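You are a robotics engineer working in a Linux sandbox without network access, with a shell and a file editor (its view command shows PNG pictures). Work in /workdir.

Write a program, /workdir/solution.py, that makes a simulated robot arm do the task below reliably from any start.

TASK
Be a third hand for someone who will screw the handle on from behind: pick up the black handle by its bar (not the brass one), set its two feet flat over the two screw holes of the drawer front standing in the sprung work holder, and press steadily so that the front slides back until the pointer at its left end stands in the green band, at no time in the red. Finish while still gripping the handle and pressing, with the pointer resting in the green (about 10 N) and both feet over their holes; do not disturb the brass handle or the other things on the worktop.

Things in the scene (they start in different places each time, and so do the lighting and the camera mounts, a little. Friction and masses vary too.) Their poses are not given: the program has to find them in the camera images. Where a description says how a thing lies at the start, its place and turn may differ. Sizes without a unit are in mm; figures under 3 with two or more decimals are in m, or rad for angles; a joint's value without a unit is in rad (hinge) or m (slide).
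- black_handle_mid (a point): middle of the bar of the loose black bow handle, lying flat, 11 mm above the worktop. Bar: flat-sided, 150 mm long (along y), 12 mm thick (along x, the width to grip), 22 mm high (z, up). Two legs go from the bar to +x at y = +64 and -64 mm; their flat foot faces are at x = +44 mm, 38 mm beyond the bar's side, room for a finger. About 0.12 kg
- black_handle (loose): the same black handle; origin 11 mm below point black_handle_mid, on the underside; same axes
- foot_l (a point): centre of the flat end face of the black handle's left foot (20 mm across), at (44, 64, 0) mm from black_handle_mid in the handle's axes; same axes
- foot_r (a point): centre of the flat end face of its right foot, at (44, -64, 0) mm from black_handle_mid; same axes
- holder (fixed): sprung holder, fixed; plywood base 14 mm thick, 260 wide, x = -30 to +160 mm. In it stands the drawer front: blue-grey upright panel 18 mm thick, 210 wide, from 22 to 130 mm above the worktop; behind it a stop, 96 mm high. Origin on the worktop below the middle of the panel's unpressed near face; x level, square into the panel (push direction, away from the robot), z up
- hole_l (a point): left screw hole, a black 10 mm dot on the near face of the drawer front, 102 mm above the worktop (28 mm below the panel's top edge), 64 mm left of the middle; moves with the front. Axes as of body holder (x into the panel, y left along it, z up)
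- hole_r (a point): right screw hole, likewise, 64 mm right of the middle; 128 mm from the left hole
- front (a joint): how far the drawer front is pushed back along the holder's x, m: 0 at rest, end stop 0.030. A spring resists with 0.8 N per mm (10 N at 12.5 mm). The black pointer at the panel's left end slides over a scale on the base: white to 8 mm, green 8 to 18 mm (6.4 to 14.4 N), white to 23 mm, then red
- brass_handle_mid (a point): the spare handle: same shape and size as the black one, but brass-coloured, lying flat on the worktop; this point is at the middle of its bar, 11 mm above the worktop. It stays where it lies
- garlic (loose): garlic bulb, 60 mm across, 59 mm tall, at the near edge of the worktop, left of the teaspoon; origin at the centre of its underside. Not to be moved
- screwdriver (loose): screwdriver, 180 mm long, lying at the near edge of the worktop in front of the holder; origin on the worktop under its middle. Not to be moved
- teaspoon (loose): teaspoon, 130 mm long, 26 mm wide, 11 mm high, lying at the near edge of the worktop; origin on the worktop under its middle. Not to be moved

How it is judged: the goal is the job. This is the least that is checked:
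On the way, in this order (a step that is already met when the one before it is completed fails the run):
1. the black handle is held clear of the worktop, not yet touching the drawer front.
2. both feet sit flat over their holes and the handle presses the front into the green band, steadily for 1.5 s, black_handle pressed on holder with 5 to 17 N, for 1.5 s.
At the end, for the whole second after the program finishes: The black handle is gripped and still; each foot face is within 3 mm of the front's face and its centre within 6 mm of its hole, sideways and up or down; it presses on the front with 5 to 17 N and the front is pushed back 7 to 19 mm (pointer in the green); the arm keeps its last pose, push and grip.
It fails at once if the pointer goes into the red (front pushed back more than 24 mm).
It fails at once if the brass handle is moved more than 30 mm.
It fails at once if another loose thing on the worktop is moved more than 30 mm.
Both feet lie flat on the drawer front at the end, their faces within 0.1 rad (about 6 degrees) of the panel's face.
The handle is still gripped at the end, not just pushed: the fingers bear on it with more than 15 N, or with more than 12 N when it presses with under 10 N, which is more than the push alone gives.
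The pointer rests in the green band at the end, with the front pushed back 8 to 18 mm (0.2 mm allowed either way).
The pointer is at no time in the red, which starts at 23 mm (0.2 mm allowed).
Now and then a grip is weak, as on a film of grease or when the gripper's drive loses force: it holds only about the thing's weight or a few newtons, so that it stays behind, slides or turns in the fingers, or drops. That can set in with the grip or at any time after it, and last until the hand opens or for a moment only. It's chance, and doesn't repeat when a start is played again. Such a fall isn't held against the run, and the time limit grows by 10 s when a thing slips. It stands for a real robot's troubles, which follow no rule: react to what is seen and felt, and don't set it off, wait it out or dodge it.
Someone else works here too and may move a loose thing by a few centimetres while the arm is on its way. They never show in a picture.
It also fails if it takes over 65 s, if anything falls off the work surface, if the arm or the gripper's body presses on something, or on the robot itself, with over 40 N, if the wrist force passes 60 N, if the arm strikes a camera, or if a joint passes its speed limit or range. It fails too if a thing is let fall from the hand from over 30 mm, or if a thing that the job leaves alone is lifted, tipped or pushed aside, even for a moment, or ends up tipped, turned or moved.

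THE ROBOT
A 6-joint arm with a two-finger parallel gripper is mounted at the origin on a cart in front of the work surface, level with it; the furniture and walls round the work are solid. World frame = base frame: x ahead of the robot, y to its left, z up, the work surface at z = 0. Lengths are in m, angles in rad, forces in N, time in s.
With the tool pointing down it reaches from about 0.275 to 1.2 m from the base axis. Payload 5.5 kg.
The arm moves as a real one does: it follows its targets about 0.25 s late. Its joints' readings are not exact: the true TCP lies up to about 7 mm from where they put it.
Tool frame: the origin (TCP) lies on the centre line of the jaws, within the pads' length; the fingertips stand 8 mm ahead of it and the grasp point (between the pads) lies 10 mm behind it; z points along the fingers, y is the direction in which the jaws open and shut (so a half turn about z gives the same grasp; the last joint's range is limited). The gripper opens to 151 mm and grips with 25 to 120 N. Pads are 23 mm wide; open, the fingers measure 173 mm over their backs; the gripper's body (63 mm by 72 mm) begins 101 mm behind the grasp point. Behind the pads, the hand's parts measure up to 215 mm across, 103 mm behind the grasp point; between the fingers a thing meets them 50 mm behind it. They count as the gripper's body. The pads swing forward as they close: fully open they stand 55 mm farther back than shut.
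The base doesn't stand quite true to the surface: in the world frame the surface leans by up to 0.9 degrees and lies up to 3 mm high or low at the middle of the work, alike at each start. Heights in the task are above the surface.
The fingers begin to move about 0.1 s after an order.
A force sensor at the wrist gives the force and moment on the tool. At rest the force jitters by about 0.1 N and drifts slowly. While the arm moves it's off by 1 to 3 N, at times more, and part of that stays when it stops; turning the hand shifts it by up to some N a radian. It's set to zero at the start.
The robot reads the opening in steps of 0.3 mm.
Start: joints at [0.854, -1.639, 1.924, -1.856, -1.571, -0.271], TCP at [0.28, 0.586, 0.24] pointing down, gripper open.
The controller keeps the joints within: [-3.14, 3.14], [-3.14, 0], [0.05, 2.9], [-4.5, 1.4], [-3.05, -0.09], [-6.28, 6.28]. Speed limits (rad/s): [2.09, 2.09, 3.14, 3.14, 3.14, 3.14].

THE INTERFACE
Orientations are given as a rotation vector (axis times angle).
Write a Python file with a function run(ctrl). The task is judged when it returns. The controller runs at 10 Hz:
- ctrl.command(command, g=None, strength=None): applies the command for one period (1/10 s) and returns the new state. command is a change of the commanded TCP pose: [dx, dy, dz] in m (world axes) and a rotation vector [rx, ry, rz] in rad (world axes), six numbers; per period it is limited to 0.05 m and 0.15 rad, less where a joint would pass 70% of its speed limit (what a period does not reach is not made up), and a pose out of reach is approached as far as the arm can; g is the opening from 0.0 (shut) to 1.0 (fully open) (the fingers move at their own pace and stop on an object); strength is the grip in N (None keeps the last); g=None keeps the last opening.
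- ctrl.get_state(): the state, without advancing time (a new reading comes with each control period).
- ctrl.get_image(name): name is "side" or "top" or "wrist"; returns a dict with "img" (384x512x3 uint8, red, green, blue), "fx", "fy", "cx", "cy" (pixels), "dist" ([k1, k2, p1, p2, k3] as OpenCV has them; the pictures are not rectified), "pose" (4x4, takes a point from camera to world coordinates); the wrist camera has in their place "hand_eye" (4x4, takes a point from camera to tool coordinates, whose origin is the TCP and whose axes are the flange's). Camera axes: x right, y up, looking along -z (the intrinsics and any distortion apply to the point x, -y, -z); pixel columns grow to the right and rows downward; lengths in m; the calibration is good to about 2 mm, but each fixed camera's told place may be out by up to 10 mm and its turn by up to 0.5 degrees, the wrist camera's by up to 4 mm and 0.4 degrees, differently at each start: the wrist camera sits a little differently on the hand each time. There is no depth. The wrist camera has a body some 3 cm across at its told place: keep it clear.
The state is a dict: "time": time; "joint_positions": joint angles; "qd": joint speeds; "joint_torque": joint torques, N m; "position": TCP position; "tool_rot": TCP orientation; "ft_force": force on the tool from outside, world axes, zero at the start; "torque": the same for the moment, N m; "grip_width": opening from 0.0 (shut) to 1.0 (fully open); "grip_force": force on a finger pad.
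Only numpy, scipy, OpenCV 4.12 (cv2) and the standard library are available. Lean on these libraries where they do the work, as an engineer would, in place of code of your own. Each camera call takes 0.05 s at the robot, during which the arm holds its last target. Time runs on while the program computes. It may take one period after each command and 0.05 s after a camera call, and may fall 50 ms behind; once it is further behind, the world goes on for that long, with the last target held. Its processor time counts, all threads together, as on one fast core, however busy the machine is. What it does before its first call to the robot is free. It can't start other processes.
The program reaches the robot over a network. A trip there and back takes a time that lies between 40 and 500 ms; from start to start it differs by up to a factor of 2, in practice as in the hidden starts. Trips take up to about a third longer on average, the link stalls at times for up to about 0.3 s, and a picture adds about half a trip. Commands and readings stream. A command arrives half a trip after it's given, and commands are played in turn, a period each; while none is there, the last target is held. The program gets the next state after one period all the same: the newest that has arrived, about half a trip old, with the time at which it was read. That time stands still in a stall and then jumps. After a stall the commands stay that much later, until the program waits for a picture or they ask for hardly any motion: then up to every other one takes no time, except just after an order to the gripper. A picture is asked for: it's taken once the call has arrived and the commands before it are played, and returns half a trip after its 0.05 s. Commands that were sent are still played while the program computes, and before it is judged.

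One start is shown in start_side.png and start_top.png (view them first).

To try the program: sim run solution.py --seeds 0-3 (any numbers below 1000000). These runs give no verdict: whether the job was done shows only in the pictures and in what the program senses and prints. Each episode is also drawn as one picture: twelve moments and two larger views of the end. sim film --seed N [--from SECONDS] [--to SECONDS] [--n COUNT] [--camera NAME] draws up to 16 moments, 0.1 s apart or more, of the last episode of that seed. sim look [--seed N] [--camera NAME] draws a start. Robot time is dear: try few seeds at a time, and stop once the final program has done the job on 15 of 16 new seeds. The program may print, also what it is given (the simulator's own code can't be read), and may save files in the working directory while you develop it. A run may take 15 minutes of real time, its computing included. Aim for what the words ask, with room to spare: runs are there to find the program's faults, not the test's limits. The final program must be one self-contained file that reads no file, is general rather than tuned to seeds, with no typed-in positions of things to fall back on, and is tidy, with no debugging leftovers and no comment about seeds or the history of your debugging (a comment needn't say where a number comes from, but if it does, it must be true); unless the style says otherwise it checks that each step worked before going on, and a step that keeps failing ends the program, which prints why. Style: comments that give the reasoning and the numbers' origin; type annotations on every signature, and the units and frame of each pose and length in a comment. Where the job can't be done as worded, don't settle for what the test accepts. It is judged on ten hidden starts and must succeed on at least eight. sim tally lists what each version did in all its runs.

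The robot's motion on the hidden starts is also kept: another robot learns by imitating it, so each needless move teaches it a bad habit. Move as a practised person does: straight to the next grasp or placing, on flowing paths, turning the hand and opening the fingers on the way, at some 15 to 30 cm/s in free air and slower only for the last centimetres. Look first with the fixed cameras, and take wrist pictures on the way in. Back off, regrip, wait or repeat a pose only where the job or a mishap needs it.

View /workdir/start_side.png

View /workdir/start_top.png

```bash
cd /workdir; ls -la; sim --help; sim run --help; sim look --help; sim film --help; nproc; python3 -V
```

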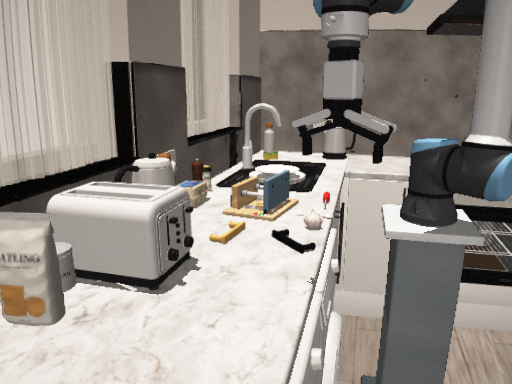

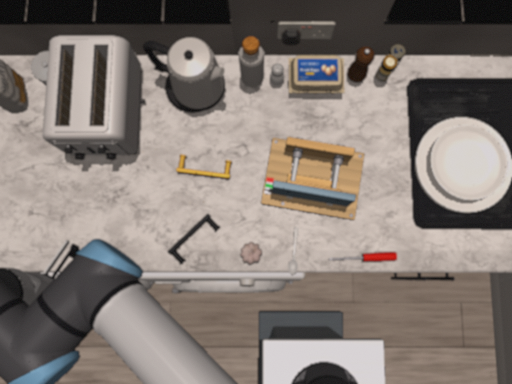

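```text
total 572
drwxr-xr-x  3 agent agent   4096 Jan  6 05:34 .
drwxr-xr-x 23 root  root    4096 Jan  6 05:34 ..
drwxr-xr-x  2 agent agent   4096 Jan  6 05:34 pics
-rw-r--r--  1 agent agent 310198 Jan  1  1970 start_side.png
-rw-r--r--  1 agent agent 261620 Jan  1  1970 start_top.png
usage: sim [-h] {run,look,film,tally} ...

positional arguments:
  {run,look,film,tally}

options:
  -h, --help            show this help message and exit
usage: sim run [-h] [--seeds SEEDS] [--film] program

positional arguments:
  program

options:
  -h, --help     show this help message and exit
  --seeds SEEDS
  --film
usage: sim look [-h] [--seed SEED] [--camera CAMERA]

options:
  -h, --help       show this help message and exit
  --seed SEED
  --camera CAMERA
usage: sim film [-h] [--seed SEED] [--from START] [--to STOP] [--n N]
                [--camera CAMERA]

options:
  -h, --help       show this help message and exit
  --seed SEED
  --from START
  --to STOP
  --n N
  --camera CAMERA
4
Python 3.13.15
```

```bash
cd /workdir; for s in 0 1 2 3; do sim look --seed $s; done; sim look --seed 0 --camera wrist; ls -la pics; sim tally; python3 -c "import cv2,scipy,numpy;print(cv2.__version__,scipy.__version__,numpy.__version__)"; python3 -c "import matplotlib"
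```

```text
picture: /workdir/pics/look_1.png
picture: /workdir/pics/look_2.png
picture: /workdir/pics/look_3.png
picture: /workdir/pics/look_4.png
picture: /workdir/pics/look_5.png
total 1496
drwxr-xr-x 2 agent agent   4096 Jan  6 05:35 .
drwxr-xr-x 3 agent agent   4096 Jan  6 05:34 ..
-rw-r--r-- 1 agent agent 311282 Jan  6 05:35 look_1.png
-rw-r--r-- 1 agent agent 308854 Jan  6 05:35 look_2.png
-rw-r--r-- 1 agent agent 315680 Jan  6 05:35 look_3.png
-rw-r--r-- 1 agent agent 311222 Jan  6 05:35 look_4.png
-rw-r--r-- 1 agent agent 269854 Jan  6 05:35 look_5.png
no runs yet
4.12.0 1.16.1 2.3.5
Traceback (most recent call last):
  File "<string>", line 1, in <module>
    import matplotlib
ModuleNotFoundError: No module named 'matplotlib'
```

```bash
cd /workdir; for s in 0 1 2 3 4 5 6 7; do sim look --seed $s --camera top; done; python3 -c "
import cv2,numpy as np
t=[cv2.imread(f'pics/look_{i}.png') for i in range(6,14)]
print(t[0].shape)
cv2.imwrite('m.png',np.vstack([np.hstack(t[i:i+3]) for i in (0,3)]+[np.hstack(t[6:8]+[cv2.imread('pics/look_5.png')])]))
t=[cv2.imread(f'pics/look_{i}.png') for i in range(1,5)]
cv2.imwrite('m2.png',np.vstack([np.hstack(t[i:i+2]) for i in (0,2)]))
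"
```

View /workdir/m.png

View /workdir/m2.png

```text
picture: /workdir/pics/look_6.png
picture: /workdir/pics/look_7.png
picture: /workdir/pics/look_8.png
picture: /workdir/pics/look_9.png
picture: /workdir/pics/look_10.png
picture: /workdir/pics/look_11.png
picture: /workdir/pics/look_12.png
picture: /workdir/pics/look_13.png
(384, 512, 3)
```

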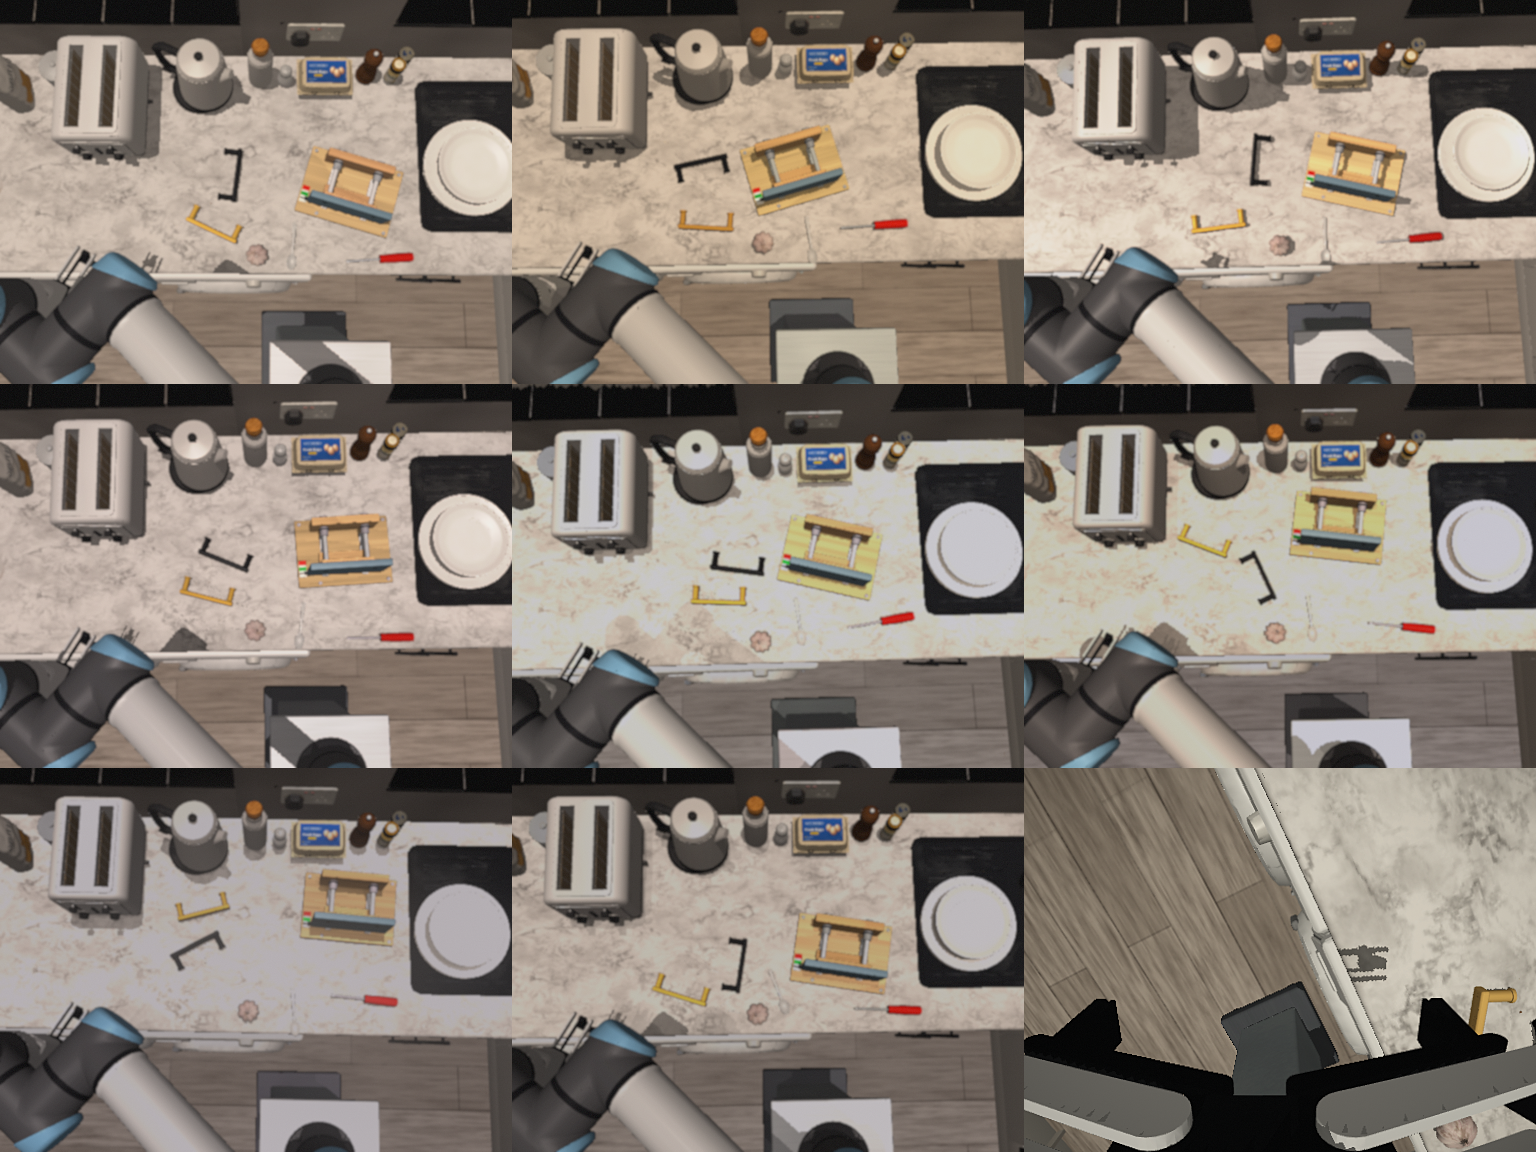

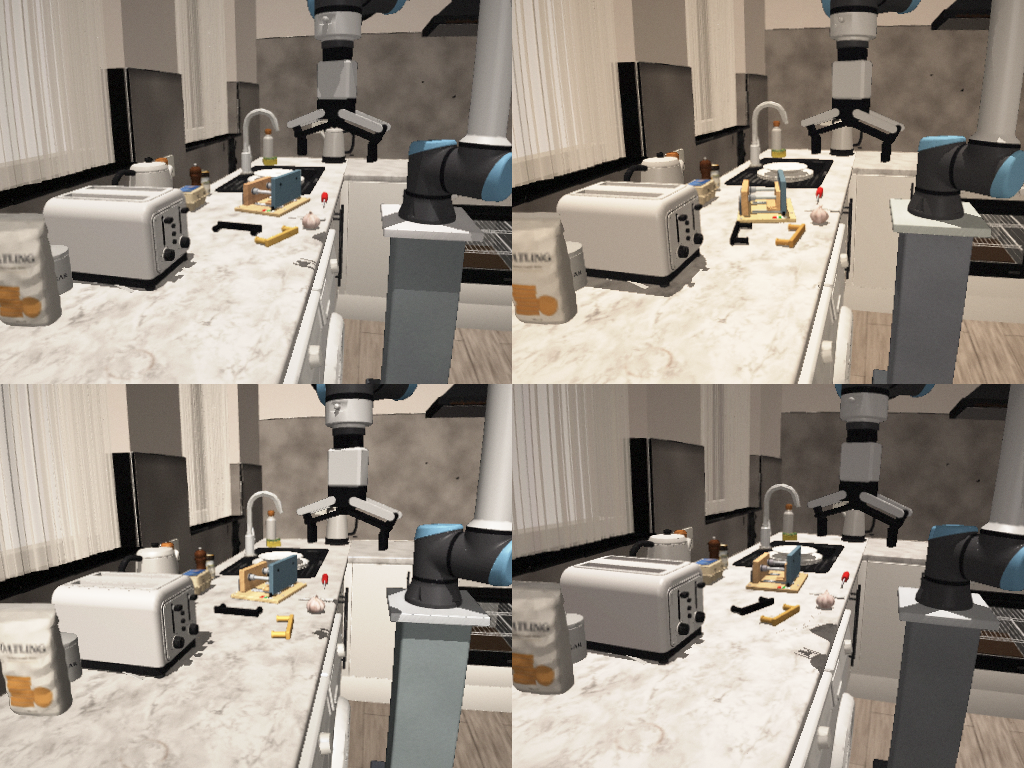

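```bash
mkdir -p /workdir/dev && cd /workdir && cat > dev/probe.py <<'E'
import numpy as np, cv2, pickle, time
from scipy.spatial.transform import Rotation as R
def run(ctrl):
    log=[]
    def pic(n):
        a=ctrl.get_state(); im=ctrl.get_image(n); b=ctrl.get_state()
        log.append(('img',n,im,a,b)); print(n,a['time'],b['time'],np.round(b['position'],4)); return im
    s=ctrl.get_state(); print(s)
    top=pic('top'); side=pic('side'); w=pic('wrist')
    for im in (top,side,w): print({k:v for k,v in im.items() if k!='img'})
    def bp(u,v,z):
        K=np.array([[top['fx'],0,top['cx']],[0,top['fy'],top['cy']],[0,0,1]])
        x=cv2.undistortPoints(np.array([[[u,v]]],float),K,np.array(top['dist'])).ravel()
        T=np.array(top['pose']); d=T[:3,:3]@[x[0],-x[1],-1]
        return T[:3,3]+d*(z-T[2,3])/d[2]
    h=bp(238,175,.02); p=bp(347,208,.13); print(h,p)
    cur=[np.array(s['position']),R.from_rotvec(s['tool_rot'])]
    def cmd(c,g=None):
        st=ctrl.command(c,g=g); log.append(('cmd',c,g,st,cur[0].copy())); return st
    def go(P,Q,n,g=None,wait=0):
        P0,Q0=cur; rv=(Q*Q0.inv()).as_rotvec(); pr=0
        for i in range(1,n+1):
            t=i/n; a=t*t*(3-2*t)
            cmd(np.r_[(P-P0)*(a-pr),rv*(a-pr)],g); pr=a
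        cur[0]=P;cur[1]=Q
        for i in range(wait): cmd(np.zeros(6),g)
    def down(yaw): return R.from_euler('z',yaw)*R.from_euler('x',np.pi)
    y0=np.arctan2(*cur[1].as_matrix()[[1,0],0]); print('yaw0',y0)
    ya=min([0,np.pi,-np.pi],key=lambda a:abs(a-y0))
    go(np.r_[h[:2],.2],down(ya),20,g=.3)
    pic('wrist'); pic('wrist'); go(cur[0],cur[1],1,wait=6); pic('wrist')
    go(np.r_[h[:2],.1],down(ya),10,wait=6); pic('wrist')
    go(np.r_[h[:2],.05],down(ya),10,wait=6); pic('wrist'); pic('side')
    go(np.r_[h[:2],.2],down(ya),10,g=.08)
    yb=min([-np.pi/2-.3,np.pi/2-.3],key=lambda a:abs(a-y0))
    n=np.array([np.cos(-.3),np.sin(-.3)])
    go(np.r_[p[:2]-.14*n,.2],down(yb),20,wait=6); pic('wrist')
    go(np.r_[p[:2]-.11*n,.12],down(yb),10,wait=6); pic('wrist')
    go(np.r_[p[:2]-.07*n,.11],down(yb),10,wait=6); pic('wrist'); pic('side'); pic('top')
    pickle.dump(log,open('/workdir/dev/probe0.pkl','wb'))
E
sim run dev/probe.py --seeds 0
```

```text
seed 0: ran (17.74 s)
  peaks (forces smoothed over 0.04 s; joint_speed as a share of its limit): {'wrist_N': 0.98, 'joint_speed': 0.43}
  printed:
    {'time': 0.0, 'joint_positions': array([ 0.8539863 , -1.63870739,  1.9242258 , -1.85629487, -1.57080009,
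           -0.2710354 ]), 'qd': array([ 0.00070538, -0.00027288, -0.00106312, -0.00031258, -0.00011122,
           -0.00017424]), 'joint_torque': array([-5.92042980e-01, -3.99539530e+01, -4.71914695e+01, -4.55782155e+00,
           -3.04518311e-02,  9.87167505e-03]), 'position': array([0.28027578, 0.58646858, 0.23999765]), 'tool_rot': array([ 2.65752413e+00,  1.67544364e+00, -2.82025901e-05]), 'ft_force': array([0., 0., 0.]), 'torque': array([-3.72108151e-05, -5.23568056e-04,  3.16711762e-04]), 'grip_force': 0.0, 'grip_width': 0.9990716180371354}
    top 0.0 0.2 [0.2803 0.5865 0.24  ]
    side 0.2 0.4667 [0.2803 0.5865 0.24  ]
    wrist 0.4667 0.7333 [0.2803 0.5865 0.24  ]
    {'fx': 507.227039590803, 'fy': 507.227039590803, 'cx': 260.90570312853146, 'cy': 191.05297767427146, 'dist': array([-0.00578709,  0.        ,  0.        ,  0.        ,  0.        ]), 'pose': array([[-1.98506801e-04,  9.89378563e-01, -1.45361685e-01,
             3.51957391e-01],
           [-9.99995445e-01,  2.41389487e-04,  3.00857465e-03,
             1.88893058e-01],
           [ 3.01170804e-03,  1.45361620e-01,  9.89374009e-01,
             1.39078240e+00],
           [ 0.00000000e+00,  0.00000000e+00,  0.00000000e+00,
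             1.00000000e+00]])}
    {'fx': 408.6787994533609, 'fy': 408.6787994533609, 'cx': 267.7581193130438, 'cy': 194.04045219580598, 'dist': array([-0.09805397,  0.        ,  0.        ,  0.        ,  0.        ]), 'pose': array([[-9.72739106e-01,  5.34565066e-02, -2.25656892e-01,
             2.22332864e-01],
           [-2.31901961e-01, -2.25629500e-01,  9.46209707e-01,
             1.42147621e+00],
           [-3.33786314e-04,  9.72745460e-01,  2.31875307e-01,
             3.92171038e-01],
           [ 0.00000000e+00,  0.00000000e+00,  0.00000000e+00,
             1.00000000e+00]])}
    {'fx': 373.1121838776746, 'fy': 373.1121838776746, 'cx': 262.2042870488636, 'cy': 192.8300013938885, 'dist': array([-0.0611687,  0.       ,  0.       ,  0.       ,  0.       ]), 'hand_eye': array([[-1.28055231e-03,  9.50843431e-01,  3.09669388e-01,
             8.29751401e-02],
           [ 9.99998882e-01,  9.78564574e-04,  1.13052563e-03,
             1.01550481e-02],
           [ 7.71921372e-04,  3.09670489e-01, -9.50843621e-01,
            -2.14440945e-01],
           [ 0.00000000e+00,  0.00000000e+00,  0.00000000e+00,
             1.00000000e+00]])}
    [0.59786294 0.2475684  0.02      ] [ 0.49439487 -0.03032218  0.13      ]
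    yaw0 1.1250217067677442
    wrist 2.7333 3.0 [0.5907 0.2558 0.2009]
    wrist 3.0 3.2667 [0.5969 0.2487 0.2001]
    wrist 3.9667 4.2333 [0.5979 0.2476 0.2   ]
    wrist 5.8333 6.1 [0.5979 0.2476 0.1001]
    wrist 7.7 7.9583 [0.5979 0.2476 0.0501]
    side 7.9583 8.2333 [0.5978 0.2476 0.05  ]
    wrist 11.825 12.1 [0.3607 0.0111 0.2   ]
    wrist 13.7 13.9667 [0.3893 0.0022 0.1201]
    wrist 15.5667 15.8333 [ 0.4275 -0.0096  0.11  ]
    side 15.8333 16.1083 [ 0.4275 -0.0096  0.11  ]
    top 16.1083 16.375 [ 0.4275 -0.0096  0.11  ]
seed 0 drawn, picture: /workdir/pics/film_1_0.png
1 run
```

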